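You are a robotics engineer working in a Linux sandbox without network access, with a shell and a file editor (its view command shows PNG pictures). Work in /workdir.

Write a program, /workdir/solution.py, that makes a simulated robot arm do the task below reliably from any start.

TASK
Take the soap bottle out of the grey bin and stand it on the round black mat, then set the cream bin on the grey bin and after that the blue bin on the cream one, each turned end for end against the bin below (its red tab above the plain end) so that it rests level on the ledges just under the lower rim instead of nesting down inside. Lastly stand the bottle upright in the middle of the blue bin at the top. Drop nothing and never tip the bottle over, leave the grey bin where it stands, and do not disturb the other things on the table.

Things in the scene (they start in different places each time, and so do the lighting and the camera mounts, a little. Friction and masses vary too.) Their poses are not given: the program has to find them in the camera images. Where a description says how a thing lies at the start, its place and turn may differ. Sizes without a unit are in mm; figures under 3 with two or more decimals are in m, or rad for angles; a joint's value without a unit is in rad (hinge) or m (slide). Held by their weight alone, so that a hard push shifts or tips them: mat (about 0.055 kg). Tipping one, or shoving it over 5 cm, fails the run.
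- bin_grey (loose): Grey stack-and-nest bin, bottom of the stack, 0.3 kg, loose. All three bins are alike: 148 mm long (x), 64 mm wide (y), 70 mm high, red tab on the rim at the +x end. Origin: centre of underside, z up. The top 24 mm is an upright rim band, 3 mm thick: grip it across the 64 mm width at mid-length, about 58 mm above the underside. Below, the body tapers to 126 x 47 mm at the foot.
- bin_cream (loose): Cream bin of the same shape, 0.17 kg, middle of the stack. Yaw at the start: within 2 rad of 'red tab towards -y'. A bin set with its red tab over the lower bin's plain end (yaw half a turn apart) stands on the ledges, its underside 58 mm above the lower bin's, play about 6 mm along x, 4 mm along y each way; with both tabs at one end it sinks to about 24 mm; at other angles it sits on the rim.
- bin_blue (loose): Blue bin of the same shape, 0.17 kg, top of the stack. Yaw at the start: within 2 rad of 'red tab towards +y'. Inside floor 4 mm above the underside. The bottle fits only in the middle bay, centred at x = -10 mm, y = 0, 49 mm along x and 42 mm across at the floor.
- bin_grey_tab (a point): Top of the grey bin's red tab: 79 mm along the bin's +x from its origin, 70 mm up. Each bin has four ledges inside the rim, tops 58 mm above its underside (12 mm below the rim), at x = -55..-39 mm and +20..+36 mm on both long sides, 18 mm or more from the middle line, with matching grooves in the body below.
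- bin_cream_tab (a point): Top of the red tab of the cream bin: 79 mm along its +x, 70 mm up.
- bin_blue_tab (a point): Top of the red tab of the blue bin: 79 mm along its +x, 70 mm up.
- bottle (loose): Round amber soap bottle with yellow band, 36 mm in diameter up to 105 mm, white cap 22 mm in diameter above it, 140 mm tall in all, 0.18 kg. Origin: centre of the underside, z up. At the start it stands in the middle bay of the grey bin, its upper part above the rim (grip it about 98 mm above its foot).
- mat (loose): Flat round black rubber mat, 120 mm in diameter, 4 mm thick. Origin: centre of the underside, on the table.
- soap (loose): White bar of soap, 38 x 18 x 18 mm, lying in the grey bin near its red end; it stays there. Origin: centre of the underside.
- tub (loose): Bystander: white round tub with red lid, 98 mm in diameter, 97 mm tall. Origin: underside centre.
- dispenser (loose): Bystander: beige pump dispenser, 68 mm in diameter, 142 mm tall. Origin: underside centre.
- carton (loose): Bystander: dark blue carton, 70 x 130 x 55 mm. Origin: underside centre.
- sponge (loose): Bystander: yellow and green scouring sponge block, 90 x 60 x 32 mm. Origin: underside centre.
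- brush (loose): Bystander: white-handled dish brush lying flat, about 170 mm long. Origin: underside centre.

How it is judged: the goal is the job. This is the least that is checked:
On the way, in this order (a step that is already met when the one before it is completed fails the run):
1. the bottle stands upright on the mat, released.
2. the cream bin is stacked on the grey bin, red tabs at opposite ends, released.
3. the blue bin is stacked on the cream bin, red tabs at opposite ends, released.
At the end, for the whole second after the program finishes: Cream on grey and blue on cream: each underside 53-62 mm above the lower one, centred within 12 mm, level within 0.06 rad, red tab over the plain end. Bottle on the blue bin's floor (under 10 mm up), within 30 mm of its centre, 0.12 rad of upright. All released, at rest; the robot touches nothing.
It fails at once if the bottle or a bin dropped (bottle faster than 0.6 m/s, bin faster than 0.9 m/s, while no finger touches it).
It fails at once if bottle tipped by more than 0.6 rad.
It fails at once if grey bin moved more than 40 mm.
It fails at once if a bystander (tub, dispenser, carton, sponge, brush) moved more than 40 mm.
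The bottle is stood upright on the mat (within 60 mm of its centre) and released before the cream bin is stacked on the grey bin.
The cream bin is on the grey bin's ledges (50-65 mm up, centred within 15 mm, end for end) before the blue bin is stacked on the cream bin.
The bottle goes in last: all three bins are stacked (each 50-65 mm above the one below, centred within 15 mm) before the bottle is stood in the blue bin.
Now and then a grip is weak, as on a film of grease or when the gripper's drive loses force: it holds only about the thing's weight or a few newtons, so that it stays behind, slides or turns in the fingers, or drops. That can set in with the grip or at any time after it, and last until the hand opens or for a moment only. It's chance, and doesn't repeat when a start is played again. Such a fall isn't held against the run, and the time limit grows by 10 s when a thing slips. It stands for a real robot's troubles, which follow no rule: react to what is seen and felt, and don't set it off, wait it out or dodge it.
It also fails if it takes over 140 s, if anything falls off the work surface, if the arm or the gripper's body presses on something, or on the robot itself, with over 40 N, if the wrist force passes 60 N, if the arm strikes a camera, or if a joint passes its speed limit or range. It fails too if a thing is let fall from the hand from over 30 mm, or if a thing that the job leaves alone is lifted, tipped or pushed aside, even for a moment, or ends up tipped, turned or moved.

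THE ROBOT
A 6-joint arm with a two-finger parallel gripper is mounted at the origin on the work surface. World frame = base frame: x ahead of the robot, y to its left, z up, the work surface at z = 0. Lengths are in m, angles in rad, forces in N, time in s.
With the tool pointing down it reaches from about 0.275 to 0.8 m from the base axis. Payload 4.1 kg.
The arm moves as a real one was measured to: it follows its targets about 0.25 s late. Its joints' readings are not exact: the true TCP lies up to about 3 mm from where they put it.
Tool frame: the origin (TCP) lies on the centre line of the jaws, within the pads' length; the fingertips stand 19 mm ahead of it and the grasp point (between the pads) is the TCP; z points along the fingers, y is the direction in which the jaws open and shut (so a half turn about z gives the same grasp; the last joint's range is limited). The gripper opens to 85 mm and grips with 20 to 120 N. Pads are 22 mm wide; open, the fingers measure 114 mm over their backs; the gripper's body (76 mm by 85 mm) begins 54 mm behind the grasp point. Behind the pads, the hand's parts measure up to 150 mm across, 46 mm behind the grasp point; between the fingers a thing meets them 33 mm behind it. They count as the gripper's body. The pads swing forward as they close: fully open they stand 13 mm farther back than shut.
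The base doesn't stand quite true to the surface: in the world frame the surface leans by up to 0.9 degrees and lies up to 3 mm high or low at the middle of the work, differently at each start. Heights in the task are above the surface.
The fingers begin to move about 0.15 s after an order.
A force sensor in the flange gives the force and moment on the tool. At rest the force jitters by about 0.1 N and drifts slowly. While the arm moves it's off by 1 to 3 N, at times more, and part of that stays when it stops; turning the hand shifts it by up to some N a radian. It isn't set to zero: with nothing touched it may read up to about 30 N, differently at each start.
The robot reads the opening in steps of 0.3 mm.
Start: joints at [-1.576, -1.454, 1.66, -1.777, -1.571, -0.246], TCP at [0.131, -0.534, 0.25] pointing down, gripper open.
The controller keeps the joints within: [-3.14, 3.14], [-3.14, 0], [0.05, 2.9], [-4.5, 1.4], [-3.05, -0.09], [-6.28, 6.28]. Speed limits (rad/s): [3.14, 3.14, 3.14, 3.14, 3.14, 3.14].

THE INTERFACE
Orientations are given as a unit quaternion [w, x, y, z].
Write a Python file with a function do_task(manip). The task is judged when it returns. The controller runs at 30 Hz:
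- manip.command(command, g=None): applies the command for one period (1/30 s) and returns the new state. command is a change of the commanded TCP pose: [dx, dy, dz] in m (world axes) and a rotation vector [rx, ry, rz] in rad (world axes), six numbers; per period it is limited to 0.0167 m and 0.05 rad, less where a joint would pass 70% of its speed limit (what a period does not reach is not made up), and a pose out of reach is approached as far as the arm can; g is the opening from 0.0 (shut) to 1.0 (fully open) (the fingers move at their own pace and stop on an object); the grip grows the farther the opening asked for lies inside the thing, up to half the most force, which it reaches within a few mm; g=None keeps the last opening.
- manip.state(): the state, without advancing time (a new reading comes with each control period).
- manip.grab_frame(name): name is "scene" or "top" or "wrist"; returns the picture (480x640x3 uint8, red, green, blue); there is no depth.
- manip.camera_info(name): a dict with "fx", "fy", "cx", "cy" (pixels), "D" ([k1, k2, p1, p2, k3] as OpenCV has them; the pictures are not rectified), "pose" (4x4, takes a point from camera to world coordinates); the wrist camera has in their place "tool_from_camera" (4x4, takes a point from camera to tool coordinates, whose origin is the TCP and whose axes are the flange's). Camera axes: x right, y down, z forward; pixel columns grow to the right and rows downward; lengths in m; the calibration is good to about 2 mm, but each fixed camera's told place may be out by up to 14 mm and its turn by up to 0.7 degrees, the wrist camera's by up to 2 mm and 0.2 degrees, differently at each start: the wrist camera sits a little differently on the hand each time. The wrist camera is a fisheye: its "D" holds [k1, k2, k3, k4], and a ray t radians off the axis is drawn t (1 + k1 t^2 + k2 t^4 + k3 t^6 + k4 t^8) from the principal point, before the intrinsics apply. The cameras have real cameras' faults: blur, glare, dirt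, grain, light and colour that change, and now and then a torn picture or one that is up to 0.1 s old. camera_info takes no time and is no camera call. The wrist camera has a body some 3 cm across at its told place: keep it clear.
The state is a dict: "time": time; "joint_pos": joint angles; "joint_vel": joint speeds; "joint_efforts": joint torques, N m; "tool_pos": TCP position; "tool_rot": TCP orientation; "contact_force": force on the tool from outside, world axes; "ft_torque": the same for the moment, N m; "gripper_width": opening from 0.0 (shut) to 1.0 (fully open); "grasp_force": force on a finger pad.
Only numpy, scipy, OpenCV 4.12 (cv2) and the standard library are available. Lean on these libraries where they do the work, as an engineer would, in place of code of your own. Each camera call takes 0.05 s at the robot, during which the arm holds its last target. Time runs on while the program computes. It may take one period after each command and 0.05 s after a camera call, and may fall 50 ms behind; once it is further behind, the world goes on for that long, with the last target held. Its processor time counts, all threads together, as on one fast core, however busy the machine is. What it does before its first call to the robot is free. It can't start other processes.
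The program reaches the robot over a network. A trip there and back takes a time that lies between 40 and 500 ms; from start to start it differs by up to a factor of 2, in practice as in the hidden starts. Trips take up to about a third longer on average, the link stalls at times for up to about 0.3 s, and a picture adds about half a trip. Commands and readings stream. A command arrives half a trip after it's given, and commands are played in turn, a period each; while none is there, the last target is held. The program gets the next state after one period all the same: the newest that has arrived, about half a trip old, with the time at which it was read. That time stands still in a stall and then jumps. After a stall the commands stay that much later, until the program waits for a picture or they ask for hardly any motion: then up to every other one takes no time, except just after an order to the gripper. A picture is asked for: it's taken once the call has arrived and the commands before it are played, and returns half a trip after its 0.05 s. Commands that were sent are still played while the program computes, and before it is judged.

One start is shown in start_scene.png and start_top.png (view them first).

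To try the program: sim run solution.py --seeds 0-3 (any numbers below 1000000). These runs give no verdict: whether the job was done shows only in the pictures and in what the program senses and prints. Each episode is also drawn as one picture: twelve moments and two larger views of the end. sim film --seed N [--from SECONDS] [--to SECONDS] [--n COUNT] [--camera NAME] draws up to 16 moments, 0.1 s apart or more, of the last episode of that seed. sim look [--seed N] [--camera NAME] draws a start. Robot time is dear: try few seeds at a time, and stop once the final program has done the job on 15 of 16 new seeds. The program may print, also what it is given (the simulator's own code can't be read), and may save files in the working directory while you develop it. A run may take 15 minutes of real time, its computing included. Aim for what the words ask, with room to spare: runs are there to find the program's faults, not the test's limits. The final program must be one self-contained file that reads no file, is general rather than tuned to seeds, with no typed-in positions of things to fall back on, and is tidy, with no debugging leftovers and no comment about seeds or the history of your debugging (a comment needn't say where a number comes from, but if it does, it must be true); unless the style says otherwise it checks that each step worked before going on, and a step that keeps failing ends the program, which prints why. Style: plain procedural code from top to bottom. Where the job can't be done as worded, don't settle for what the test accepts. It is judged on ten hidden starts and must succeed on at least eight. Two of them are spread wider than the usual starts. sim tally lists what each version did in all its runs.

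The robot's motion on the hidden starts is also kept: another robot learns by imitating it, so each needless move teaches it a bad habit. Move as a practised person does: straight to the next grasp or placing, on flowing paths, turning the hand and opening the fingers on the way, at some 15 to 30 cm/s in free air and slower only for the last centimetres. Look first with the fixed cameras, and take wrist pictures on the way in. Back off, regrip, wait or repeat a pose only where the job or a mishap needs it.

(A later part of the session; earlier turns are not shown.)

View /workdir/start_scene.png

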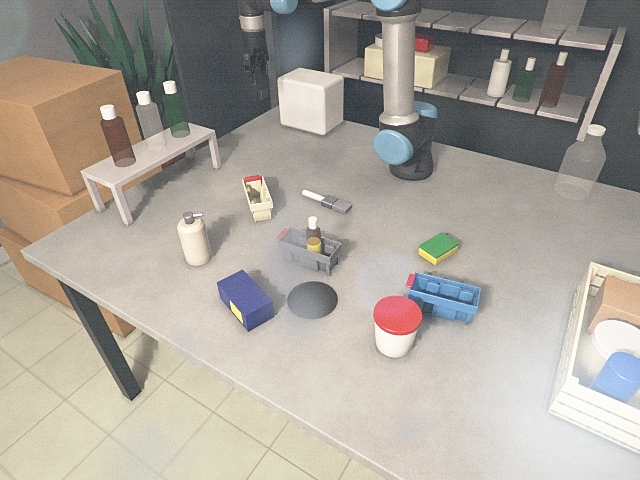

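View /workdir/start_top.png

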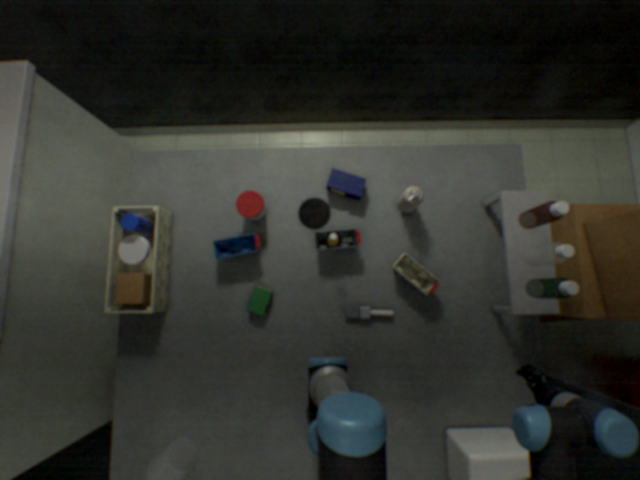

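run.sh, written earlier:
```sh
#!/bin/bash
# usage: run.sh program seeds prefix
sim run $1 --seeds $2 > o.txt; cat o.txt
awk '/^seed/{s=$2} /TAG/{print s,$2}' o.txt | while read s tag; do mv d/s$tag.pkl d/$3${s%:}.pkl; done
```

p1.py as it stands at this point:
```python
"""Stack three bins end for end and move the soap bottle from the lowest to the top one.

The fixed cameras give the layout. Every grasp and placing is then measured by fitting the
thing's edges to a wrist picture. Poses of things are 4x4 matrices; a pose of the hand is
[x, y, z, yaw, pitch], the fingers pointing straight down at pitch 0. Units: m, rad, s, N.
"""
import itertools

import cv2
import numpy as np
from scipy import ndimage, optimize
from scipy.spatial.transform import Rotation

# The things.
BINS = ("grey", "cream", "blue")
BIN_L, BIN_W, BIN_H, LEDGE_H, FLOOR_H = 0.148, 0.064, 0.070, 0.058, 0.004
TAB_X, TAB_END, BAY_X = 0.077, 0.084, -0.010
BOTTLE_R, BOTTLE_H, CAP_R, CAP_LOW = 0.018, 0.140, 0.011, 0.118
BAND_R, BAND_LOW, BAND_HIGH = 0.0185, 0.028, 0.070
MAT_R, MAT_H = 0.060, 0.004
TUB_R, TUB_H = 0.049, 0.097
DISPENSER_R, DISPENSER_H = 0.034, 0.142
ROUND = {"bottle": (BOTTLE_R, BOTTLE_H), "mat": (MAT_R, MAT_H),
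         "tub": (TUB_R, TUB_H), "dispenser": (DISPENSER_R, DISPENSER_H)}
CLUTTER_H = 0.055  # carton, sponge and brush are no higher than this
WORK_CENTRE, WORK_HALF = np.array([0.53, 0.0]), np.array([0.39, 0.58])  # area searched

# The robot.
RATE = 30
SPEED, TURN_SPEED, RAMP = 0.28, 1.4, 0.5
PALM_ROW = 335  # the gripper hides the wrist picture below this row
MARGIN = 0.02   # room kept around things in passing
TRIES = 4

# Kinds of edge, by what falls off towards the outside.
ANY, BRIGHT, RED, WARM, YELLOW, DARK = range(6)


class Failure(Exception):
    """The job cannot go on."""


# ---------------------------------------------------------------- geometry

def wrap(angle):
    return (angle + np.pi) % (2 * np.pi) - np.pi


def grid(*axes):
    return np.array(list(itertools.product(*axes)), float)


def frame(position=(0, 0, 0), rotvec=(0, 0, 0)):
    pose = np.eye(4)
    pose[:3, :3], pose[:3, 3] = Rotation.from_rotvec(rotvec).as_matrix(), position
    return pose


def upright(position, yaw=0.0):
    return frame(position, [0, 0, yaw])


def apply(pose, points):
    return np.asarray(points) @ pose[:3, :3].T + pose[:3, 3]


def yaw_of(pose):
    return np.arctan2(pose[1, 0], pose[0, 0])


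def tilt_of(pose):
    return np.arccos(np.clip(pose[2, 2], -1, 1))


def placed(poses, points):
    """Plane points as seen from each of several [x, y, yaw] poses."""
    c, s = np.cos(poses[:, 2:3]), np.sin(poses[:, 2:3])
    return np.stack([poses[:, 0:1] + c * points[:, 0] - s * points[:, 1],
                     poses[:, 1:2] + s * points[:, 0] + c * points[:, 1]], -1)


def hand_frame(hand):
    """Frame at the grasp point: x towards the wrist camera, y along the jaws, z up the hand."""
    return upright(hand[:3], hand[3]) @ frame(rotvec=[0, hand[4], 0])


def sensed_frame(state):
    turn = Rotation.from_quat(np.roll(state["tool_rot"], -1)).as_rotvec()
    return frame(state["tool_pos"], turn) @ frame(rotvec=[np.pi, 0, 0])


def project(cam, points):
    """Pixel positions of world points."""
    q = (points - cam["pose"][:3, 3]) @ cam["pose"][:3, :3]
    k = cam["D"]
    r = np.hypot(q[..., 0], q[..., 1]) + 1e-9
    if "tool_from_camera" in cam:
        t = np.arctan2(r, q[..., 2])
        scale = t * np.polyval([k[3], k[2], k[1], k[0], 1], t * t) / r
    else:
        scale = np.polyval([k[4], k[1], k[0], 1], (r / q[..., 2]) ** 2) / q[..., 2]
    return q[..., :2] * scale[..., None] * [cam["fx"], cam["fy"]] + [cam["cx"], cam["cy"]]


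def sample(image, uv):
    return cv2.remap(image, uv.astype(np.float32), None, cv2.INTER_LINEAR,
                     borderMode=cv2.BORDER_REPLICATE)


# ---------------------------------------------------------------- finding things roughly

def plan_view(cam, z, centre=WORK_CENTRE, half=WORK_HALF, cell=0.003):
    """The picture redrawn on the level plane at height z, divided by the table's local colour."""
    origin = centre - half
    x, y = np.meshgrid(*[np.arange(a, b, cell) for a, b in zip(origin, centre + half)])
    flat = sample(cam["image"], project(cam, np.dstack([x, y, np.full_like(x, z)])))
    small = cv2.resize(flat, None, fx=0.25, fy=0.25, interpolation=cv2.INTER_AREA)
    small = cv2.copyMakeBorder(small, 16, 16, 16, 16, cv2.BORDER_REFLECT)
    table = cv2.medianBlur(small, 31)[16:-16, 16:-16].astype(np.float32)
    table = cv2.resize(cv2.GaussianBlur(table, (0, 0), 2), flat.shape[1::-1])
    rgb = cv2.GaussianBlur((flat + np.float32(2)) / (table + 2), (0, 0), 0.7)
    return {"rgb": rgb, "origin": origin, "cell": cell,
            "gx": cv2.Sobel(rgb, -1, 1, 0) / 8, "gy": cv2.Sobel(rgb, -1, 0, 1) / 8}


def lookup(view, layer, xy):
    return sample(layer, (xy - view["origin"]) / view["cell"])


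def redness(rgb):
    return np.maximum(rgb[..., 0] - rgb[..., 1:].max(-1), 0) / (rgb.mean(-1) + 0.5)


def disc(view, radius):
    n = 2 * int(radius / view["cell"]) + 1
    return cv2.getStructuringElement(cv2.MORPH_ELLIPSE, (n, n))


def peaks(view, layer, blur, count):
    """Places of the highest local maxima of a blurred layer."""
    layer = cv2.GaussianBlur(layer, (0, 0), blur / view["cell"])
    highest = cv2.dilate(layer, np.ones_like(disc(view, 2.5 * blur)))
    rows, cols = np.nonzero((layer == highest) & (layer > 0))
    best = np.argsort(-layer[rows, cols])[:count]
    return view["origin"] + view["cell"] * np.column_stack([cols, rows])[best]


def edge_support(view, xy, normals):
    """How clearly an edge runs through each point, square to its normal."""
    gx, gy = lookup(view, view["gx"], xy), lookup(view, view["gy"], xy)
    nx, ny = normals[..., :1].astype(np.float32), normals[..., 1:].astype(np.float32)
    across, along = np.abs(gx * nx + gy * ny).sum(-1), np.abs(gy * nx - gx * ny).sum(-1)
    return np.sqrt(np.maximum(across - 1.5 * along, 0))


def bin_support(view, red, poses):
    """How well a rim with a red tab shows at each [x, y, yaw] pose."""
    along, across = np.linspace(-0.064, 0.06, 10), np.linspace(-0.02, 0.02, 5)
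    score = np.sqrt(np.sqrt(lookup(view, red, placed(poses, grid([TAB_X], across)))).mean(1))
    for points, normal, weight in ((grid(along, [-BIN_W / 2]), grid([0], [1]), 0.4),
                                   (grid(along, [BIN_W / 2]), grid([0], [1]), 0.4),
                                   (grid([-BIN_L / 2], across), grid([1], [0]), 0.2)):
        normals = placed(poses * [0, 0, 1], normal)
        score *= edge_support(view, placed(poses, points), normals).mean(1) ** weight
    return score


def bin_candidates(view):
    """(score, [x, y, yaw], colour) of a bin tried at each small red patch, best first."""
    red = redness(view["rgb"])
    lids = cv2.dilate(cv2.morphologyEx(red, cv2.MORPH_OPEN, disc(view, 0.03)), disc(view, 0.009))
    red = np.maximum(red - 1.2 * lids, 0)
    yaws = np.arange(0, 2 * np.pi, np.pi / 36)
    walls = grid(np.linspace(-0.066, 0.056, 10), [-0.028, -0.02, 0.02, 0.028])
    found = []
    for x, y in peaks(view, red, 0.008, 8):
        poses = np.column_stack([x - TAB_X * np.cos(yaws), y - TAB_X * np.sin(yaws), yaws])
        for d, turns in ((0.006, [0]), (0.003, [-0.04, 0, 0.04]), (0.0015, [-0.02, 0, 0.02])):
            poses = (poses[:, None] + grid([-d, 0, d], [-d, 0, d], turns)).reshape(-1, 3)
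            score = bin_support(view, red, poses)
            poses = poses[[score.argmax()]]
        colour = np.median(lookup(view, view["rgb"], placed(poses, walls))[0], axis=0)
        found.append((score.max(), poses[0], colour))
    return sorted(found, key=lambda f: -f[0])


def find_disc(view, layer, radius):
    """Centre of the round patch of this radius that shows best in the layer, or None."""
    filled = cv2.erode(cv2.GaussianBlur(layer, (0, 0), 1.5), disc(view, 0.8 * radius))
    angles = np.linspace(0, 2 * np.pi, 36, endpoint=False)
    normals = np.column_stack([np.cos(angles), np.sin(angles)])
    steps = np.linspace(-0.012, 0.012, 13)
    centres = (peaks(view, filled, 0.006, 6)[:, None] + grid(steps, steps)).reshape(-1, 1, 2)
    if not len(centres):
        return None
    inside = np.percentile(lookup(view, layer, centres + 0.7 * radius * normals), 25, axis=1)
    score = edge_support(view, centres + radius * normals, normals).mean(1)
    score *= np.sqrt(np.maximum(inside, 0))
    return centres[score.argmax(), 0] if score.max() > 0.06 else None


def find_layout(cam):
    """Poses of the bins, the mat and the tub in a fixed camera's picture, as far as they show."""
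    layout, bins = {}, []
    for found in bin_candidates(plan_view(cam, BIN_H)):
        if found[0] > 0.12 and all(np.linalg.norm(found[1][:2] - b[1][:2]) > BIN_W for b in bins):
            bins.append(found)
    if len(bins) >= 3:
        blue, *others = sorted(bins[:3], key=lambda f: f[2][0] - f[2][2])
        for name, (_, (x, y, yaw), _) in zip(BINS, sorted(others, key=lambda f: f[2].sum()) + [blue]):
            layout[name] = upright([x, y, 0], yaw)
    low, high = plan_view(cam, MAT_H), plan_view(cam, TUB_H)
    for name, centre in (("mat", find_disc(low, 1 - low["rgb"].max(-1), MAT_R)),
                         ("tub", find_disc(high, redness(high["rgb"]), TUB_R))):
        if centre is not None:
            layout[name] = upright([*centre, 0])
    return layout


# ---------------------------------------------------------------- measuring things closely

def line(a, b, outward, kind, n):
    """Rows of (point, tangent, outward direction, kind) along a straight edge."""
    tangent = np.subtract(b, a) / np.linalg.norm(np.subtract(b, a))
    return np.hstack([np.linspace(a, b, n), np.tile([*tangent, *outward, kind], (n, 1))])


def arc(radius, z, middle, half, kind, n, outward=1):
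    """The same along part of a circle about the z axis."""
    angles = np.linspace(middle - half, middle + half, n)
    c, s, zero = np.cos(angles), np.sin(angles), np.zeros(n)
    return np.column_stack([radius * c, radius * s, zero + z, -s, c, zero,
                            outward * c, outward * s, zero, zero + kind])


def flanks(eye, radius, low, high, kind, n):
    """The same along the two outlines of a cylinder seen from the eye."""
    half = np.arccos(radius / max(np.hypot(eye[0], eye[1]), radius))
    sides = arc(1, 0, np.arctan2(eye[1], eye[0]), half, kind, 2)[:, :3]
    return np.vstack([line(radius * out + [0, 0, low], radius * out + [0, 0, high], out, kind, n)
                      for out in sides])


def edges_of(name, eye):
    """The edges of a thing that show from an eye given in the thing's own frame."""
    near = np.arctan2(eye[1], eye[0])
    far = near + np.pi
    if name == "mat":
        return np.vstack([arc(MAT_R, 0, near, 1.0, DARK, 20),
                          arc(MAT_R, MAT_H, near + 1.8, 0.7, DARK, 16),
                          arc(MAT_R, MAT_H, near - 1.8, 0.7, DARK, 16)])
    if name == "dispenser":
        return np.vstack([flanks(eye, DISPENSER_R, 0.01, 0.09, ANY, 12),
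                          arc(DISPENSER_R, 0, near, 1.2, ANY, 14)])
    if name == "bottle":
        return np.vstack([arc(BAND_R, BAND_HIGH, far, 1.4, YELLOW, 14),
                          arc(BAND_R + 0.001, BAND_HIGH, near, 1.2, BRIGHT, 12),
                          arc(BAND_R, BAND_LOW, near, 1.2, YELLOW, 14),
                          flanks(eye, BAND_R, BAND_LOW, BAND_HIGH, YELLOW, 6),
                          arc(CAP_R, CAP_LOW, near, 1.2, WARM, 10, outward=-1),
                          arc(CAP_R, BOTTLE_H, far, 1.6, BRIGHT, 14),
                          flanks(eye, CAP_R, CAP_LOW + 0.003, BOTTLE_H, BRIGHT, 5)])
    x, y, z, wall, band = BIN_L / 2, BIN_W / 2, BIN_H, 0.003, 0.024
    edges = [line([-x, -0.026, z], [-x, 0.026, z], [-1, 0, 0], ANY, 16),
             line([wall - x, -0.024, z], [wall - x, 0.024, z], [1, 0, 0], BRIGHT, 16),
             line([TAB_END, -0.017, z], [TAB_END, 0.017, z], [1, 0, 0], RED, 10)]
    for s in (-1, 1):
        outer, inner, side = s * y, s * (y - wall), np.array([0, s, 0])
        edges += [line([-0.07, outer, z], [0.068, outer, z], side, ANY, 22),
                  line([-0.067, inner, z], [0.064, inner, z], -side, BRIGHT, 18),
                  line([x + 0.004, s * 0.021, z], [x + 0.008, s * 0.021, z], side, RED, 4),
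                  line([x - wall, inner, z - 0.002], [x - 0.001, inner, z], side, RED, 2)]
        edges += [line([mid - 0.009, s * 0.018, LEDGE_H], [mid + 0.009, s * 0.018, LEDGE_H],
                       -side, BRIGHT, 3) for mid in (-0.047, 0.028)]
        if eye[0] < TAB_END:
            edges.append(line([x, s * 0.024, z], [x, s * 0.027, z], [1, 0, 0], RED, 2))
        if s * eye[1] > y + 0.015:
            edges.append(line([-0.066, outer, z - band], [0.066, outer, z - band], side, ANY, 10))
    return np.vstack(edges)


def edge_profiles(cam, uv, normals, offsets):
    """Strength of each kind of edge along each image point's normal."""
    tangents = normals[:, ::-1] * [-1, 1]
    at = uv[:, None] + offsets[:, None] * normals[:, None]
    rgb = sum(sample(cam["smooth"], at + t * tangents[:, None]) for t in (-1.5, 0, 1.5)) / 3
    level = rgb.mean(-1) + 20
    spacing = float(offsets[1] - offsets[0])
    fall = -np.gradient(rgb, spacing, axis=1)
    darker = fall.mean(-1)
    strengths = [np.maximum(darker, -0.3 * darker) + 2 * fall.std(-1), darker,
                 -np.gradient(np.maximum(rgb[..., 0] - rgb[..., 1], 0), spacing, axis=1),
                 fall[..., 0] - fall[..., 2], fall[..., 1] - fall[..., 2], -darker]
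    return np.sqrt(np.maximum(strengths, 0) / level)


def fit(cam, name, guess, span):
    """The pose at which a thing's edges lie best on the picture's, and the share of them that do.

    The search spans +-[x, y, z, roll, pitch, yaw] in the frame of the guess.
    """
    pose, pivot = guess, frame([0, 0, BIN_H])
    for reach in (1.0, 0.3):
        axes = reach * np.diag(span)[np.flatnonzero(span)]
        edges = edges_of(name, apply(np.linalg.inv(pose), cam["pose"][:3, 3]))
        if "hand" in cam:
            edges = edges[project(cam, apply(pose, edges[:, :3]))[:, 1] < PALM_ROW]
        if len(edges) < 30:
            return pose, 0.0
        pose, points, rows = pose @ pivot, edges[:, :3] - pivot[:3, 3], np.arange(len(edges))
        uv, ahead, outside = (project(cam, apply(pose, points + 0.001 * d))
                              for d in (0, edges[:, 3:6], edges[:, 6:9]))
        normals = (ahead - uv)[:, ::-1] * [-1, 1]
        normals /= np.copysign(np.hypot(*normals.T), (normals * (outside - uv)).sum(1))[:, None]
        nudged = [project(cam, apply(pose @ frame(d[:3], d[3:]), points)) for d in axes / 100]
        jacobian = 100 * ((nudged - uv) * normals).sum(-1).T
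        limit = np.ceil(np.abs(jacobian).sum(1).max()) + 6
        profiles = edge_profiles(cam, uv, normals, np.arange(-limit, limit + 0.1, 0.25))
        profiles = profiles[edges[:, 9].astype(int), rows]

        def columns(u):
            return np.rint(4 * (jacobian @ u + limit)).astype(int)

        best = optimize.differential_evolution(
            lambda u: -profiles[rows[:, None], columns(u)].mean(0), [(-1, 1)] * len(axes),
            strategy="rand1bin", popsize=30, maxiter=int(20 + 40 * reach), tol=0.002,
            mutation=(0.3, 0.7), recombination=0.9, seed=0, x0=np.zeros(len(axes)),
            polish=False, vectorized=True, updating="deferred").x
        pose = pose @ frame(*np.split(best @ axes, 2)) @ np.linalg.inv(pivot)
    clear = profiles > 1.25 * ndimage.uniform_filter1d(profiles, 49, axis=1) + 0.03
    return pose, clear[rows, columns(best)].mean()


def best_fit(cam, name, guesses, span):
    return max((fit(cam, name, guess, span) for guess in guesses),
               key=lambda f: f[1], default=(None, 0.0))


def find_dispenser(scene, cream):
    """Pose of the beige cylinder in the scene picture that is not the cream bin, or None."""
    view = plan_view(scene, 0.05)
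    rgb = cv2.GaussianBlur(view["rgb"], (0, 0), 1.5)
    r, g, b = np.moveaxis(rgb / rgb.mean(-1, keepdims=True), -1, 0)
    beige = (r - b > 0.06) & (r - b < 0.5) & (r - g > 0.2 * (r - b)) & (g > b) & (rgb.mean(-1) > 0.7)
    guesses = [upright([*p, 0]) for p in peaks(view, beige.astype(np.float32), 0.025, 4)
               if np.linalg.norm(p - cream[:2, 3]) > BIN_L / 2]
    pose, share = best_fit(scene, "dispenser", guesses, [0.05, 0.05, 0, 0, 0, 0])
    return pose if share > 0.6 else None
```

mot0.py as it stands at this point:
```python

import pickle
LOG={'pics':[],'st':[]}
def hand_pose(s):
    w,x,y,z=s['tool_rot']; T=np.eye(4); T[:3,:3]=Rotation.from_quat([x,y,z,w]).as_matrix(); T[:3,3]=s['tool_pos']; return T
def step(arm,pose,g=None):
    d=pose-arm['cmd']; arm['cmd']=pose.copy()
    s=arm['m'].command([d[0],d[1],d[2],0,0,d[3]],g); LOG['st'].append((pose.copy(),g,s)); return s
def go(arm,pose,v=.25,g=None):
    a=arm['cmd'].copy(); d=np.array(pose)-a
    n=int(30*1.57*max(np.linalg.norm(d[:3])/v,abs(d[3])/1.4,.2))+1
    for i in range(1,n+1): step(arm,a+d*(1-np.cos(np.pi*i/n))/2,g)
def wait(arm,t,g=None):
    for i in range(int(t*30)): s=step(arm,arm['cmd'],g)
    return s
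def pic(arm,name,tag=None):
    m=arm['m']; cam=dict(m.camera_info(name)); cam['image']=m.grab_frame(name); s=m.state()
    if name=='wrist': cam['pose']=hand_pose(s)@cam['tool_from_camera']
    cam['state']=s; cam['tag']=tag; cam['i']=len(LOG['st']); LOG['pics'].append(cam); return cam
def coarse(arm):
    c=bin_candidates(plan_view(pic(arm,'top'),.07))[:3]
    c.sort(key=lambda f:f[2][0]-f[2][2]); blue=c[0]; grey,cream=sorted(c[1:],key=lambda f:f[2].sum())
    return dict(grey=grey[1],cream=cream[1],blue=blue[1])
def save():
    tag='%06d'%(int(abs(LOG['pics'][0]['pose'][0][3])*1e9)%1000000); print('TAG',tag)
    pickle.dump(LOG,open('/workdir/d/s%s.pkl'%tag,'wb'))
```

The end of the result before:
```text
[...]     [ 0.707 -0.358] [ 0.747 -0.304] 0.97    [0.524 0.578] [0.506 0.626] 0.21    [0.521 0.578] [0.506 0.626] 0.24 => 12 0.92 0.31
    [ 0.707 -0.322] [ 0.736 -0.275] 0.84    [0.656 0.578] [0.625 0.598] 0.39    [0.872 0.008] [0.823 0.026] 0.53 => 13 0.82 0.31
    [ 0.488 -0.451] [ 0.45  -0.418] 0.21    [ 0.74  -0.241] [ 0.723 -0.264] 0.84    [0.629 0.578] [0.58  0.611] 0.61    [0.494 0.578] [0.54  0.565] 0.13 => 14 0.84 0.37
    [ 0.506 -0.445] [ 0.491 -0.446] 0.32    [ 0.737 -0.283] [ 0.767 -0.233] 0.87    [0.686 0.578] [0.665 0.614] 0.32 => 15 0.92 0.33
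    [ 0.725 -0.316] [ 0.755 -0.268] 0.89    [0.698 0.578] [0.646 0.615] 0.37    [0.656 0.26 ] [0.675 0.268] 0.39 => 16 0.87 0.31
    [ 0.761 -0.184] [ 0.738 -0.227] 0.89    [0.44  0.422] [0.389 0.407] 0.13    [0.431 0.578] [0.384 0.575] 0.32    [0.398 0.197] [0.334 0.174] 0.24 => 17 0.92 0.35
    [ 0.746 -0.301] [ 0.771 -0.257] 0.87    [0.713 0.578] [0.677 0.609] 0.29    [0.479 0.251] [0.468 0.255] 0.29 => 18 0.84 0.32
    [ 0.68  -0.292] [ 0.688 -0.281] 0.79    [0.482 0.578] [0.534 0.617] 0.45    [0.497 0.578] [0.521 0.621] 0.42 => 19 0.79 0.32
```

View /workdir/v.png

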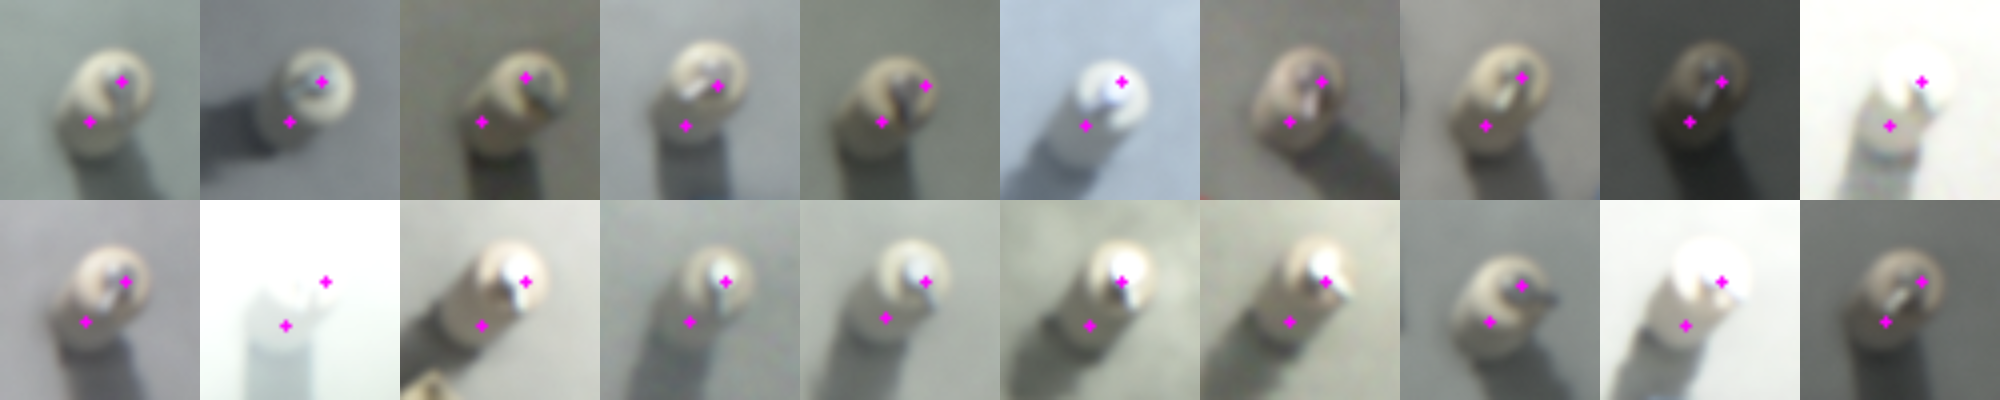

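```bash
cd /workdir; python3 - <<'E'
s=open('p1.py').read()
s=s.replace("""    rows, cols = np.nonzero((layer == highest) & (layer > 0))
""","""    rows, cols = np.nonzero(np.pad(((layer == highest) & (layer > 0))[1:-1, 1:-1], 1))
""")
open('p1.py','w').write(s)
E
cat > p2.py <<'E'


# ---------------------------------------------------------------- keeping clear

def hand_points(opening):
    """The outermost low points of fingers, knuckles, body and camera, in the hand's frame."""
    sides = np.array([-1, 1])
    knuckle = opening / 2 + 0.0325
    return np.vstack([grid([-0.011, 0.011], sides * opening / 2, [-0.019]),
                      grid([-0.011, 0.011], sides * (opening / 2 + 0.0145), [-0.019]),
                      grid([-0.016, 0, 0.016], sides * knuckle, [0.030]),
                      grid([-0.016, 0.016], sides * max(knuckle, 0.066), [0.055]),
                      grid([-0.038, 0, 0.038], [-0.043, -0.02, 0, 0.02, 0.043], [0.054]),
                      grid([0.06, 0.1], [0, 0.04], [0.105])])


def foot_points(name):
    """A carried thing's outline at the level of its underside."""
    if name == "bottle":
        return arc(BOTTLE_R, 0, 0, np.pi, ANY, 9)[:, :3]
    return grid(np.linspace(-BIN_L / 2, TAB_END, 8), [-BIN_W / 2, 0, BIN_W / 2], [0])


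def side_gaps(world, xy):
    """For each thing, the level distance of the points from its outline and the height of its top."""
    for name, pose in world.items():
        local = (xy - pose[:2, 3]) @ pose[:2, :2]
        if name in BINS:
            beyond = np.maximum(local - [TAB_END, BIN_W / 2], [-BIN_L / 2, -BIN_W / 2] - local)
            gap = np.linalg.norm(np.maximum(beyond, 0), axis=-1) + np.minimum(beyond.max(-1), 0)
            yield gap, pose[2, 3] + BIN_H
        else:
            radius, height = ROUND[name]
            yield np.linalg.norm(local, axis=-1) - radius, pose[2, 3] + height


def clearance(world, hands, points):
    """Room between the hand and the nearest thing, for each hand pose."""
    xy, z = placed(hands[:, [0, 1, 3]], points), hands[:, 2:3] + points[:, 2]
    return np.min([np.maximum(gap, z - top).min(1) for gap, top in side_gaps(world, xy)], axis=0)


def safe_height(world, hands, points):
    """For each hand pose, the least height at which it passes over everything near it."""
    xy = placed(hands[:, [0, 1, 3]], points)
    return np.max([np.where(gap < MARGIN, top + MARGIN - points[:, 2], 0).max(1)
                   for gap, top in side_gaps(world, xy)], axis=0)


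def without(world, name):
    return {other: pose for other, pose in world.items() if other != name}


# ---------------------------------------------------------------- moving

def progress(cruise_time):
    """Share of a move done after each period, easing in and out of its top speed."""
    ramp = min(RAMP, max(0.2, np.sqrt(cruise_time * RAMP)))
    speed = np.convolve(np.ones(int(np.ceil(max(cruise_time, ramp / 2) * RATE))),
                        np.hanning(int(ramp * RATE) + 2)[1:-1])
    return np.cumsum(speed) / speed.sum()


def straight(start, goal, speed=SPEED):
    change = goal - start
    swing = wrap(np.arctan2(goal[1], goal[0]) - np.arctan2(start[1], start[0]))
    turn = max(np.hypot(*change[3:]), 0.75 * abs(change[3] - swing))
    cruise_time = max(np.linalg.norm(change[:3]) / speed, turn / TURN_SPEED)
    return start + progress(cruise_time)[:, None] * change


def route(world, start, goal, points):
    """A straight path if that is clear, else one arc: up, across and down, overlapping in time."""
    across = straight(start, goal)
    xy = placed(np.vstack([start, across])[:, [0, 1, 3]], points)
    gone, to_go = (np.linalg.norm(xy[1:] - end, axis=-1).max(1) for end in (xy[0], xy[-1]))
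    away = np.minimum(gone, to_go)
    floor = np.minimum(CLUTTER_H + MARGIN, 2 * away) - points[:, 2].min()
    floor = np.where(away > 0.0005, np.maximum(floor, safe_height(world, across, points)), 0)
    if np.all(across[:, 2] > floor - 0.001):
        return across
    top = max(floor.max() + 0.005, start[2], goal[2])
    heights, delays = [], []
    for z, needed in ((start[2], floor), (goal[2], floor[::-1])):
        rise = np.r_[z, z + (top - z) * progress((top - z) / (0.8 * SPEED))]
        heights.append(np.pad(rise, (0, len(across) + 6 * RATE), "edge"))
        delays.append(next(d for d in range(len(rise))
                           if np.all(heights[-1][d:d + len(across)] > needed - 0.001)))
    path = np.pad(np.vstack([start, across]), (delays, (0, 0)), "edge")
    shortfall = max(np.argmax(h >= top - 1e-6) for h in heights) + 1 - len(path)
    path = np.pad(path, ((0, max(shortfall, 0)), (0, 0)), "edge")
    path[:, 2] = heights[0][:len(path)] + heights[1][:len(path)][::-1] - top
    return path


def step(robot, hand):
    """Command the hand pose for one period and return the newest state."""
    turn = hand_frame(hand)[:3, :3] @ hand_frame(robot["hand"])[:3, :3].T
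    command = np.r_[hand[:3] - robot["hand"][:3], Rotation.from_matrix(turn).as_rotvec()]
    robot["hand"] = np.array(hand)
    return robot["manip"].command(command, robot["opening"] / FULL_OPENING)


def pause(robot, seconds):
    for _ in range(round(seconds * RATE)):
        step(robot, robot["hand"])


def holds(state, name):
    return abs(state["gripper_width"] * FULL_OPENING - grip_width(name)) < 0.005


def follow(robot, path, carried=None):
    """Run along a path. If the carried thing leaves the fingers, ease to a stop and return False."""
    for i, hand in enumerate(path):
        state = step(robot, hand)
        if carried and not holds(state, carried):
            for at in i + np.cumsum(np.linspace(1, 0, 8)):
                step(robot, np.array([np.interp(at, np.arange(len(path)), c) for c in path.T]))
            return False
    return True


def picture(robot, name):
    """A camera's picture together with its calibration and its pose at the time."""
    manip = robot["manip"]
    cam = dict(manip.camera_info(name), image=manip.grab_frame(name))
    cam["smooth"] = cv2.GaussianBlur(cam["image"].astype(np.float32), (0, 0), 0.6)
    if name == "wrist":
        cam["hand"] = sensed_frame(manip.state())
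        mount = frame([0, robot["camera_shift"], 0], [np.pi, 0, 0])
        cam["pose"] = cam["hand"] @ mount @ cam["tool_from_camera"]
    return cam


# ---------------------------------------------------------------- the steps of the job

def survey(robot):
    """Rough poses of everything that matters, from the two fixed cameras."""
    for _ in range(TRIES):
        top, scene = picture(robot, "top"), picture(robot, "scene")
        above, aside = find_layout(top), find_layout(scene)
        shifts = [aside[name][:3, 3] - above[name][:3, 3] for name in above if name in aside]
        shifts = [shift for shift in shifts if np.linalg.norm(shift) < 0.08]
        if len(shifts) < 3 or len(above) < 5:
            continue
        half = np.median(shifts, axis=0) / 2
        world = {name: frame(half) @ pose for name, pose in above.items()}
        dispenser = find_dispenser(scene, frame(half) @ world["cream"])
        if dispenser is not None:
            world["dispenser"] = frame(-half) @ dispenser
        world["bottle"] = seat(world, "bottle", "grey")
        return world
    raise Failure("the fixed cameras do not show the bins and the mat")


def seat(world, name, base):
    """The pose in which a thing belongs on its base."""
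    if base == "mat":
        return world[base] @ frame([0, 0, MAT_H])
    if name == "bottle":
        return world[base] @ frame([BAY_X, 0, FLOOR_H])
    return world[base] @ upright([0, 0, LEDGE_H], np.pi)


def grip_width(name):
    return 2 * BOTTLE_R if name == "bottle" else BIN_W


def open_width(name):
    return grip_width(name) + (0.018 if name == "bottle" else 0.013)


def choose_grasp(robot, world, name, base):
    """The hand pose on a thing that leaves room for the fingers and needs the least turning."""
    pose, now = world[name], robot["hand"][3]
    if name == "bottle":
        # Square to the grey bin, the wrist camera measures that bin best.
        turns = np.array([0, np.pi]) if base == "mat" else np.arange(0, 2 * np.pi, np.pi / 12)
        yaws = now + wrap(yaw_of(world["grey"]) + turns - now)
        hands = grid(*apply(pose, [0, 0, BOTTLE_GRIP_H])[:, None], yaws, [0])
        cost = np.abs(yaws - now) + np.abs(wrap(2 * turns)) / 4
    else:
        options = grid(np.linspace(-0.04, 0.04, 17), [0], [0, 0.003, 0.006], [0, np.pi])
        yaws = now + wrap(yaw_of(pose) + options[:, 3] - now)
        hands = np.column_stack([apply(pose, options[:, :3] + [0, 0, BIN_GRIP_H]), yaws, 0 * yaws])
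        cost = np.abs(yaws - now) + 10 * np.abs(options[:, 0]) + 20 * options[:, 2]
        cost += 10 * (np.abs(yaws) > YAW_LIMIT)
    room = clearance(without(world, name), hands, hand_points(open_width(name)))
    return hands[np.argmin(cost + 300 * np.maximum(0.009 - room, 0))]


def measure_bin(cam, guess, reach):
    """A level bin's pose from above, given a guess that may be out by the reach."""
    x, y, z = guess[:3, 3]
    view = plan_view(cam, z + BIN_H, guess[:2, 3], np.array([0.16, 0.16]), 0.002)
    steps = np.arange(-reach, reach + 0.001, 0.003)
    poses = [x, y, yaw_of(guess)] + grid(steps, steps, np.linspace(-0.12, 0.12, 5))
    x, y, yaw = poses[bin_support(view, redness(view["rgb"]), poses).argmax()]
    return fit(cam, "grey", upright([x, y, z], yaw), [0.01, 0.007, 0.014, 0, 0, 0.07])


def look_down(robot, world, name, base):
    """Measure the thing under the hand. The first look also corrects the fixed cameras' layout."""
    pause(robot, SETTLE)
    for _ in range(TRIES):
        cam = picture(robot, "wrist")
        if "grey" not in robot["jaw_axis"]:
            grey, share = measure_bin(cam, world["grey"], 0.036)
            if share < GOOD_FIT:
                continue
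            error = frame(grey[:3, 3] - world["grey"][:3, 3])
            world.update({other: error @ pose for other, pose in world.items()}, grey=grey)
            world["bottle"] = seat(world, "bottle", "grey")
        if name == "bottle":
            pose, share = fit(cam, name, world[name], [0.012, 0.012, 0, 0, 0, 0])
        else:
            pose, share = measure_bin(cam, world[name], 0.021)
        if share >= GOOD_FIT:
            world[name] = pose
            robot["jaw_axis"].setdefault("grey", cam["hand"][:3, 1])
            return True
    return False


def fit_in_hand(cam, name, hold, span):
    """Fit a held thing, searching along the hand's axes. The pose returned is in the hand's frame."""
    pose, share = fit(cam, name, cam["hand"] @ hold, span)
    return np.linalg.inv(cam["hand"]) @ pose, share


def pick(robot, world, name, base):
    """Approach, measure and grip a thing. Returns its pose in the hand's frame, or None."""
    robot["opening"] = open_width(name)
    points = hand_points(robot["opening"])
    over = choose_grasp(robot, world, name, base)
    over[2] = max(over[2] + 0.065, safe_height(world, over[None], points)[0])
    follow(robot, route(world, robot["hand"], over, points))
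    if not look_down(robot, world, name, base):
        return None
    grasp = choose_grasp(robot, world, name, base)
    follow(robot, descent(robot["hand"], grasp, 0.15))
    pause(robot, 0.2)
    robot["opening"] = grip_width(name) - SQUEEZE
    pause(robot, 0.45)
    cam = picture(robot, "wrist")
    if not holds(robot["manip"].state(), name):
        return None
    hold = np.linalg.inv(hand_frame(grasp)) @ world[name]
    if name == "bottle":
        hold = frame(hold[:3, 3])
    seen, share = fit_in_hand(cam, name, hold, [0.005, 0.005, 0.005, 0, 0.03, 0.03 * (name in BINS)])
    robot["seen"] = seen
    if name == "cream" and share >= GOOD_FIT and not robot["camera_shift"]:
        # The jaws centre the bin, so any offset seen across them is the camera mount's.
        robot["camera_shift"] = -seen[1, 3]
        world["grey"] = frame(robot["camera_shift"] * robot["jaw_axis"]["grey"]) @ world["grey"]
        seen[1, 3] = 0
    return hold


def descent(start, goal, speed):
    """Down to the goal, with the sideways correction done in the first part of the way."""
    aside = straight(start, np.r_[goal[:2], start[2], goal[3:]], speed)
    down = straight(aside[-1], goal, speed)
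    path = np.pad(aside, ((0, max(len(down) - len(aside) // 2, 0)), (0, 0)), "edge")
    path[-len(down):, 2] = down[:, 2]
    return path


def hand_for(robot, world, name, base, hold):
    """The hand pose that puts the held thing on its seat."""
    target, now = seat(world, name, base), robot["hand"][3]
    turns = [0] if name in BINS else [0, np.pi] if base in BINS else np.arange(0, 2 * np.pi, np.pi / 12)
    if base == "mat":
        target = upright(target[:3, 3], now)
    hands = []
    for turn in turns:
        pose = target @ upright([0, 0, 0], turn) @ np.linalg.inv(hold)
        yaw = now + wrap(yaw_of(pose) - now)
        hands.append([*pose[:3, 3], wrap(yaw) if abs(yaw) > YAW_LIMIT else yaw, -np.arcsin(pose[2, 0])])
    hands = np.array(hands)
    room = clearance(without(world, name), hands, hand_points(open_width(name)))
    return hands[np.argmin(np.abs(hands[:, 3] - now) + 300 * np.maximum(0.012 - room, 0))]


def touch_down(robot, goal):
    """Lower the held thing until it is felt to land. Returns False if it is blocked on the way."""
    idle = robot["manip"].state()["contact_force"][2]
    path = list(descent(robot["hand"], goal + [0, 0, 0.002, 0, 0], 0.05))
    for _ in range(8 * RATE):
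        state = robot["manip"].state()
        push, z = state["contact_force"][2] - idle, state["tool_pos"][2]
        arrived = z < goal[2] + 0.006
        hand = robot["hand"].copy()
        if push > (4 if arrived else 12) or z < goal[2] - 0.008:
            hand[2] = min(z, hand[2] + 0.016)
            step(robot, hand)
            return arrived
        # The arm is stiff and its readings late: a small lead on them bounds the contact force.
        hand[2] = np.clip(z - 0.002, hand[2] - 0.0003, hand[2])
        step(robot, path.pop(0) if path else hand)
    return False


def place(robot, world, name, base, hold):
    """Carry the held thing to its base, set it down and let go. Returns whether it stands right."""
    points = np.vstack([hand_points(grip_width(name)), apply(hold, foot_points(name))])
    others = without(world, name)
    over = hand_for(robot, world, name, base, hold)
    over[2] = max(over[2] + 0.025, safe_height(others, over[None], points)[0])
    if not follow(robot, route(others, robot["hand"], over, points), name):
        return False
    pause(robot, SETTLE)
    cam = picture(robot, "wrist")
    seen, share = fit_in_hand(cam, name, robot["seen"], [0.01, 0.002, 0.015, 0, 0.12, 0.02 * (name in BINS)])
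    if base == "mat":
        mat, share = fit(cam, base, world[base], [0.015, 0.015, 0.007, 0, 0, 0])
        if share >= GOOD_FIT:
            world[base] = mat
    goal = hand_for(robot, world, name, base, hold)
    if not touch_down(robot, goal):
        return False
    robot["opening"] = open_width(name)
    pause(robot, 0.45)
    cam = picture(robot, "wrist")
    expected = cam["hand"] @ hold
    span = [0.008, 0.006, 0.005, 0, 0, 0.05] if name in BINS else [0.008, 0.008, 0, 0, 0, 0]
    world[name], share = fit(cam, name, expected, span)
    return share >= GOOD_FIT


def transfer(robot, world, name, base):
    hold = pick(robot, world, name, base)
    if hold is None or not place(robot, world, name, base, hold):
        pause(robot, 1)
        picture(robot, "wrist")
        picture(robot, "scene")
        raise Failure(f"{name}")


def do_task(manip):
    start = sensed_frame(manip.state())
    robot = {"manip": manip, "hand": np.r_[start[:3, 3], yaw_of(start), 0],
             "opening": FULL_OPENING, "camera_shift": 0.0, "jaw_axis": {}}
    try:
        world = survey(robot)
        transfer(robot, world, "bottle", "mat")
        transfer(robot, world, "cream", "grey")
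        transfer(robot, world, "blue", "cream")
        transfer(robot, world, "bottle", "blue")
        follow(robot, straight(robot["hand"], robot["hand"] + [0, 0, 0.08, 0, 0]))
        pause(robot, SETTLE)
        print("Done: the bins are stacked and the bottle stands in the blue one.")
    except Failure as reason:
        print(f"Stopped: {reason}.")
E
sed -i 's/^TRIES = 4/TRIES = 4\nFULL_OPENING, SQUEEZE = 0.085, 0.016\nBIN_GRIP_H, BOTTLE_GRIP_H = 0.058, 0.099\nYAW_LIMIT = 4.9\nSETTLE = 0.4\nGOOD_FIT = 0.6/' p1.py
cat > dev.py <<'E'


import pickle as _pk
LOG={'pics':[],'st':[],'fits':[]}
_step,_picture,_fit,_do,_td,_fh=step,picture,fit,do_task,touch_down,fit_in_hand
_M=[]
def _f(T): return '(%.1f %.1f %.1f | %.3f %.3f %.3f)'%(*(T[:3,3]*1e3),*Rotation.from_matrix(T[:3,:3]).as_euler('xyz'))
def step(robot,hand):
    s=_step(robot,hand); LOG['st'].append((np.array(hand),robot['opening'],s)); return s
def picture(robot,name):
    c=_picture(robot,name); c['k']=len(LOG['pics']); LOG['pics'].append(dict({k:v for k,v in c.items() if k!='smooth'},i=len(LOG['st']),state=robot['manip'].state(),name=name)); return c
def fit(cam,name,guess,span):
    r=_fit(cam,name,guess,span); LOG['fits'].append((cam['k'],name,guess,span,r))
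    if 'hand' in cam:
        s=_M[0].state(); print('%.1f #%d %s q%.2f'%(s['time'],cam['k'],name,r[1]),_f(r[0]),'hand',_f(np.linalg.inv(cam['hand'])@r[0]),'w%.1f f%.0f'%(s['gripper_width']*85,s['grasp_force']))
    return r
def touch_down(robot,goal,*a):
    r=_td(robot,goal,*a); print('   TOUCH',r,'%.1f'%((robot['hand'][2]-goal[2])*1e3)); return r
def do_task(m):
    _M.append(m)
    try: _do(m)
    finally:
        tag='%06d'%(int(abs(LOG['pics'][0]['pose'][0][3])*1e9)%1000000); print('TAG',tag)
        _pk.dump(LOG,open('/workdir/d/s%s.pkl'%tag,'wb'))
E
cat p1.py p2.py dev.py > trial.py; time ./run.sh trial.py 0-3 a
```

```text
seed 0: stopped at 45.61 s: the force at the wrist passed 60 N (45.61 s, 1.06 s of it while the program computed)
  peaks (forces smoothed over 0.04 s; joint_speed as a share of its limit): {'wrist_N': 61.63, 'joint_speed': 0.6}
  printed:
    5.2 #2 grey q0.72 (441.6 -111.1 -0.6 | 0.000 0.000 0.573) hand (-21.3 5.0 -183.7 | -0.000 -0.000 -3.119) w54.1 f0
    5.2 #2 bottle q0.95 (432.9 -115.1 3.4 | 0.000 0.000 0.573) hand (-11.8 3.8 -179.7 | -0.000 -0.000 -3.119) w54.1 f0
    7.9 #3 bottle q0.90 (433.9 -115.3 2.4 | 0.001 0.013 -2.568) hand (-0.4 0.2 -100.5 | 0.000 0.012 0.000) w34.1 f61
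    11.3 #4 bottle q0.85 (711.5 -32.9 28.7 | -0.000 0.009 -2.568) hand (1.0 -0.2 -98.6 | 0.000 0.010 0.000) w34.1 f60
    11.3 #4 mat q1.00 (708.2 -30.3 -3.7 | 0.000 0.000 0.000) hand (2.3 -4.1 -131.0 | -0.000 -0.001 2.568) w34.1 f60
       TOUCH True 3.7
    14.4 #5 bottle q0.93 (707.6 -30.3 3.9 | -0.000 -0.000 -2.568) hand (0.5 -0.3 -99.0 | 0.000 0.000 0.000) w54.1 f0
    17.9 #6 grey q0.89 (562.9 -367.3 -1.7 | 0.000 0.000 -1.846) hand (5.4 2.3 -124.2 | 0.000 -0.000 -0.013) w77.1 f0
    20.5 #7 cream q0.74 (563.3 -367.3 -2.4 | 0.001 -0.004 -1.848) hand (-0.3 0.0 -59.4 | 0.000 -0.004 -0.002) w62.7 f71
    23.6 #8 cream q0.73 (441.4 -111.2 87.7 | -0.000 -0.009 -2.569) hand (0.1 -0.0 -59.6 | -0.000 -0.009 -0.001) w62.7 f70
       TOUCH True 2.5
    26.9 #9 cream q0.71 (442.8 -111.2 59.1 | 0.000 -0.000 -2.571) hand (-1.0 0.7 -58.7 | 0.000 0.000 -0.003) w77.1 f0
    30.1 #10 grey q0.89 (522.7 215.1 -3.8 | 0.000 0.000 -1.392) hand (-8.1 -3.2 -127.0 | 0.000 -0.000 0.027) w77.1 f0
    33.0 #11 blue q0.59 (523.6 217.2 1.5 | 0.002 -0.014 -1.417) hand (-1.9 0.7 -53.5 | 0.000 -0.014 -0.025) w63.1 f68
    36.4 #12 blue q0.88 (449.8 -106.2 153.5 | 0.001 -0.023 0.536) hand (8.5 0.3 -53.5 | 0.000 -0.023 -0.034) w63.1 f66
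       TOUCH True -6.0
    43.0 #13 blue q0.77 (447.6 -109.4 116.9 | -0.000 0.000 0.551) hand (5.0 -1.1 -52.2 | 0.000 0.000 -0.020) w77.1 f0
    TAG 001352
seed 1: stopped at 42.50 s: the force at the wrist passed 60 N (42.5 s, 1.12 s of it while the program computed)
  peaks (forces smoothed over 0.04 s; joint_speed as a share of its limit): {'wrist_N': 61.88, 'joint_speed': 0.5}
  printed:
    5.4 #2 grey q0.75 (564.1 50.0 -2.6 | 0.000 0.000 0.554) hand (-0.9 12.5 -185.6 | -0.000 -0.000 3.131) w54.1 f0
    5.4 #2 bottle q0.86 (555.1 44.1 1.4 | 0.000 0.000 0.554) hand (9.8 12.7 -181.6 | -0.000 -0.000 3.131) w54.1 f0
    8.0 #3 bottle q0.81 (554.4 41.1 2.0 | 0.001 0.003 -2.588) hand (2.5 2.0 -98.8 | 0.000 0.002 -0.000) w34.1 f60
    10.9 #4 bottle q0.88 (702.5 -76.7 27.3 | -0.001 -0.003 -2.588) hand (3.5 1.9 -98.1 | 0.000 -0.003 -0.000) w34.1 f60
    10.9 #4 mat q0.96 (707.3 -74.3 -8.5 | 0.000 0.000 0.000) hand (-1.9 2.3 -133.8 | -0.000 -0.001 2.588) w34.1 f60
       TOUCH True 4.1
    13.6 #5 bottle q0.89 (706.2 -75.9 -0.4 | 0.000 0.000 -2.588) hand (1.7 0.8 -99.0 | -0.000 0.000 -0.000) w54.1 f0
    17.4 #6 grey q0.90 (452.9 309.4 -1.5 | 0.000 0.000 -0.598) hand (4.5 3.1 -122.2 | 0.000 -0.000 3.134) w77.1 f0
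    19.7 #7 cream q0.75 (452.6 307.7 -0.8 | 0.001 0.009 -0.597) hand (-0.5 2.1 -58.0 | 0.000 0.010 -3.141) w62.7 f69
    24.5 #8 cream q0.73 (564.0 52.8 86.3 | -0.000 0.034 -2.595) hand (1.4 0.2 -58.9 | -0.000 0.034 3.136) w62.7 f67
       TOUCH True 1.6
    28.0 #9 cream q0.72 (563.5 52.0 55.8 | 0.000 0.000 -2.595) hand (0.5 -0.1 -59.1 | 0.000 0.000 3.135) w77.1 f0
    31.1 #10 grey q0.92 (363.5 -258.4 0.1 | 0.000 0.000 -1.491) hand (-2.0 3.0 -120.6 | 0.000 -0.000 3.115) w77.1 f0
    33.5 #11 blue q0.92 (363.4 -256.6 -0.6 | 0.001 0.019 -1.499) hand (2.2 0.3 -59.4 | -0.000 0.021 3.133) w62.7 f68
    36.8 #12 blue q0.81 (562.5 50.5 145.0 | 0.000 0.008 0.539) hand (1.3 0.7 -58.7 | -0.000 0.008 3.136) w62.7 f66
       TOUCH True 0.4
    40.4 #13 blue q0.88 (564.1 50.9 113.9 | 0.000 0.000 0.549) hand (-0.0 1.2 -58.4 | 0.000 0.000 -3.140) w77.1 f0
    TAG 458866
seed 2: stopped at 46.05 s: the force at the wrist passed 60 N (46.05 s, 1.13 s of it while the program computed)
  peaks (forces smoothed over 0.04 s; joint_speed as a share of its limit): {'wrist_N': 63.22, 'joint_speed': 0.39}
  printed:
    5.7 #2 grey q0.80 (539.7 -45.4 -3.1 | 0.000 0.000 -2.206) hand (18.8 2.9 -186.1 | 0.000 0.000 -0.005) w54.1 f0
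    5.7 #2 bottle q0.86 (545.2 -38.6 0.9 | 0.000 0.000 -2.206) hand (10.1 3.4 -182.1 | 0.000 0.000 -0.005) w54.1 f0
    8.3 #3 bottle q0.88 (547.1 -37.8 -1.8 | 0.001 0.015 -2.206) hand (-1.7 0.6 -102.3 | -0.000 0.015 0.000) w34.1 f60
    11.4 #4 bottle q0.88 (648.6 107.6 24.6 | -0.000 0.010 -2.206) hand (-0.3 0.2 -100.2 | 0.000 0.010 0.000) w34.1 f60
    11.4 #4 mat q1.00 (645.9 109.5 -6.6 | 0.000 0.000 0.000) hand (-0.2 -3.1 -131.5 | -0.000 -0.001 2.206) w34.1 f60
       TOUCH True 5.5
    14.4 #5 bottle q0.82 (645.6 108.7 2.8 | 0.000 -0.000 -2.206) hand (0.7 0.3 -99.0 | -0.000 0.000 0.000) w54.1 f0
    18.5 #6 grey q0.99 (486.2 -390.7 -8.0 | 0.000 0.000 3.058) hand (-1.8 0.3 -128.2 | 0.000 0.000 0.070) w77.1 f0
    21.2 #7 cream q0.88 (485.0 -391.6 -8.7 | 0.001 -0.023 3.048) hand (1.5 0.7 -59.6 | 0.000 -0.024 -0.010) w62.7 f69
    26.3 #8 cream q0.82 (540.4 -43.2 85.2 | 0.001 -0.030 0.920) hand (2.3 -0.1 -59.6 | 0.000 -0.030 -0.014) w62.7 f68
       TOUCH True 0.8
    30.5 #9 cream q0.79 (540.5 -46.6 56.0 | -0.000 -0.000 0.933) hand (-0.5 -2.1 -57.7 | 0.000 0.000 -0.003) w77.1 f0
    34.3 #10 grey q1.00 (521.1 409.3 0.7 | 0.000 0.000 -0.215) hand (-3.3 -1.7 -119.3 | 0.000 -0.000 -0.001) w77.1 f0
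    37.0 #11 blue q0.92 (523.1 409.0 0.2 | 0.001 -0.025 -0.222) hand (1.8 -0.1 -59.1 | 0.000 -0.025 -0.007) w62.7 f70
    40.8 #12 blue q0.86 (540.9 -45.9 138.7 | -0.000 -0.001 -2.214) hand (-0.4 0.3 -65.3 | 0.000 -0.001 -0.007) w62.4 f73
       TOUCH True 4.5
    43.8 #13 blue q0.90 (541.8 -46.3 112.4 | -0.000 0.000 -2.212) hand (-1.1 0.9 -64.0 | 0.000 0.000 -0.003) w77.1 f0
    TAG 475367
seed 3: stopped at 43.38 s: the force at the wrist passed 60 N (43.38 s, 1.12 s of it while the program computed)
  peaks (forces smoothed over 0.04 s; joint_speed as a share of its limit): {'wrist_N': 60.11, 'joint_speed': 0.58}
  printed:
    5.4 #2 grey q0.72 (510.6 -6.2 -4.7 | 0.000 0.000 -1.969) hand (8.8 -1.4 -187.7 | 0.000 0.000 0.018) w54.1 f0
    5.4 #2 bottle q0.86 (512.9 4.6 -0.7 | 0.000 0.000 -1.969) hand (-2.0 -3.7 -183.7 | 0.000 0.000 0.018) w54.1 f0
    8.0 #3 bottle q0.85 (513.9 4.8 -0.4 | 0.001 0.019 -1.969) hand (-0.5 0.4 -99.1 | -0.000 0.018 -0.000) w34.1 f59
    10.8 #4 bottle q0.84 (685.9 -0.9 24.9 | -0.001 0.010 -1.969) hand (0.8 0.5 -98.3 | -0.000 0.010 -0.000) w34.1 f60
    10.8 #4 mat q0.98 (683.9 -0.0 -6.9 | 0.000 0.000 0.000) hand (0.8 -1.7 -130.2 | -0.000 -0.001 1.969) w34.1 f60
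       TOUCH True 4.7
    13.7 #5 bottle q0.81 (683.6 -0.3 1.8 | -0.000 -0.000 -1.969) hand (0.3 -0.2 -99.0 | 0.000 0.000 -0.000) w54.1 f0
    17.5 #6 grey q0.92 (431.4 424.8 -5.4 | 0.000 0.000 -1.655) hand (-7.4 -3.4 -124.3 | 0.000 0.000 0.003) w77.1 f0
    20.0 #7 cream q0.76 (432.4 420.5 -3.9 | 0.001 -0.021 -1.662) hand (4.5 1.1 -57.1 | 0.000 -0.022 -0.007) w62.7 f70
    24.0 #8 cream q0.77 (511.7 -1.1 85.2 | 0.001 -0.029 1.163) hand (5.0 -0.3 -58.0 | 0.000 -0.029 -0.009) w62.7 f69
       TOUCH True 0.8
    27.8 #9 cream q0.81 (510.0 -3.7 54.8 | -0.000 -0.000 1.173) hand (2.1 0.5 -57.2 | 0.000 0.000 0.000) w77.1 f0
    30.8 #10 grey q0.87 (594.1 -281.1 -5.5 | 0.000 0.000 1.534) hand (-0.8 0.9 -123.9 | -0.000 0.000 0.004) w77.1 f0
    33.3 #11 blue q0.76 (595.0 -278.2 -5.7 | -0.001 -0.026 1.529) hand (3.2 -0.3 -59.1 | 0.000 -0.027 -0.005) w62.7 f71
    37.2 #12 blue q0.84 (508.9 -6.1 143.9 | -0.000 -0.020 -1.975) hand (2.5 0.0 -58.8 | 0.000 -0.020 -0.005) w62.7 f70
       TOUCH True -0.1
    41.4 #13 blue q0.83 (508.1 -5.2 111.4 | -0.000 0.000 -1.974) hand (2.1 -1.2 -59.3 | 0.000 0.000 -0.005) w77.1 f0
    TAG 497099
seed 0 drawn, picture: /workdir/pics/film_28_0.png
seed 1 drawn, picture: /workdir/pics/film_28_1.png
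seed 2 drawn, picture: /workdir/pics/film_28_2.png
seed 3 drawn, picture: /workdir/pics/film_28_3.png
4 run

real	0m57.017s
user	0m0.044s
sys	0m0.000s
```

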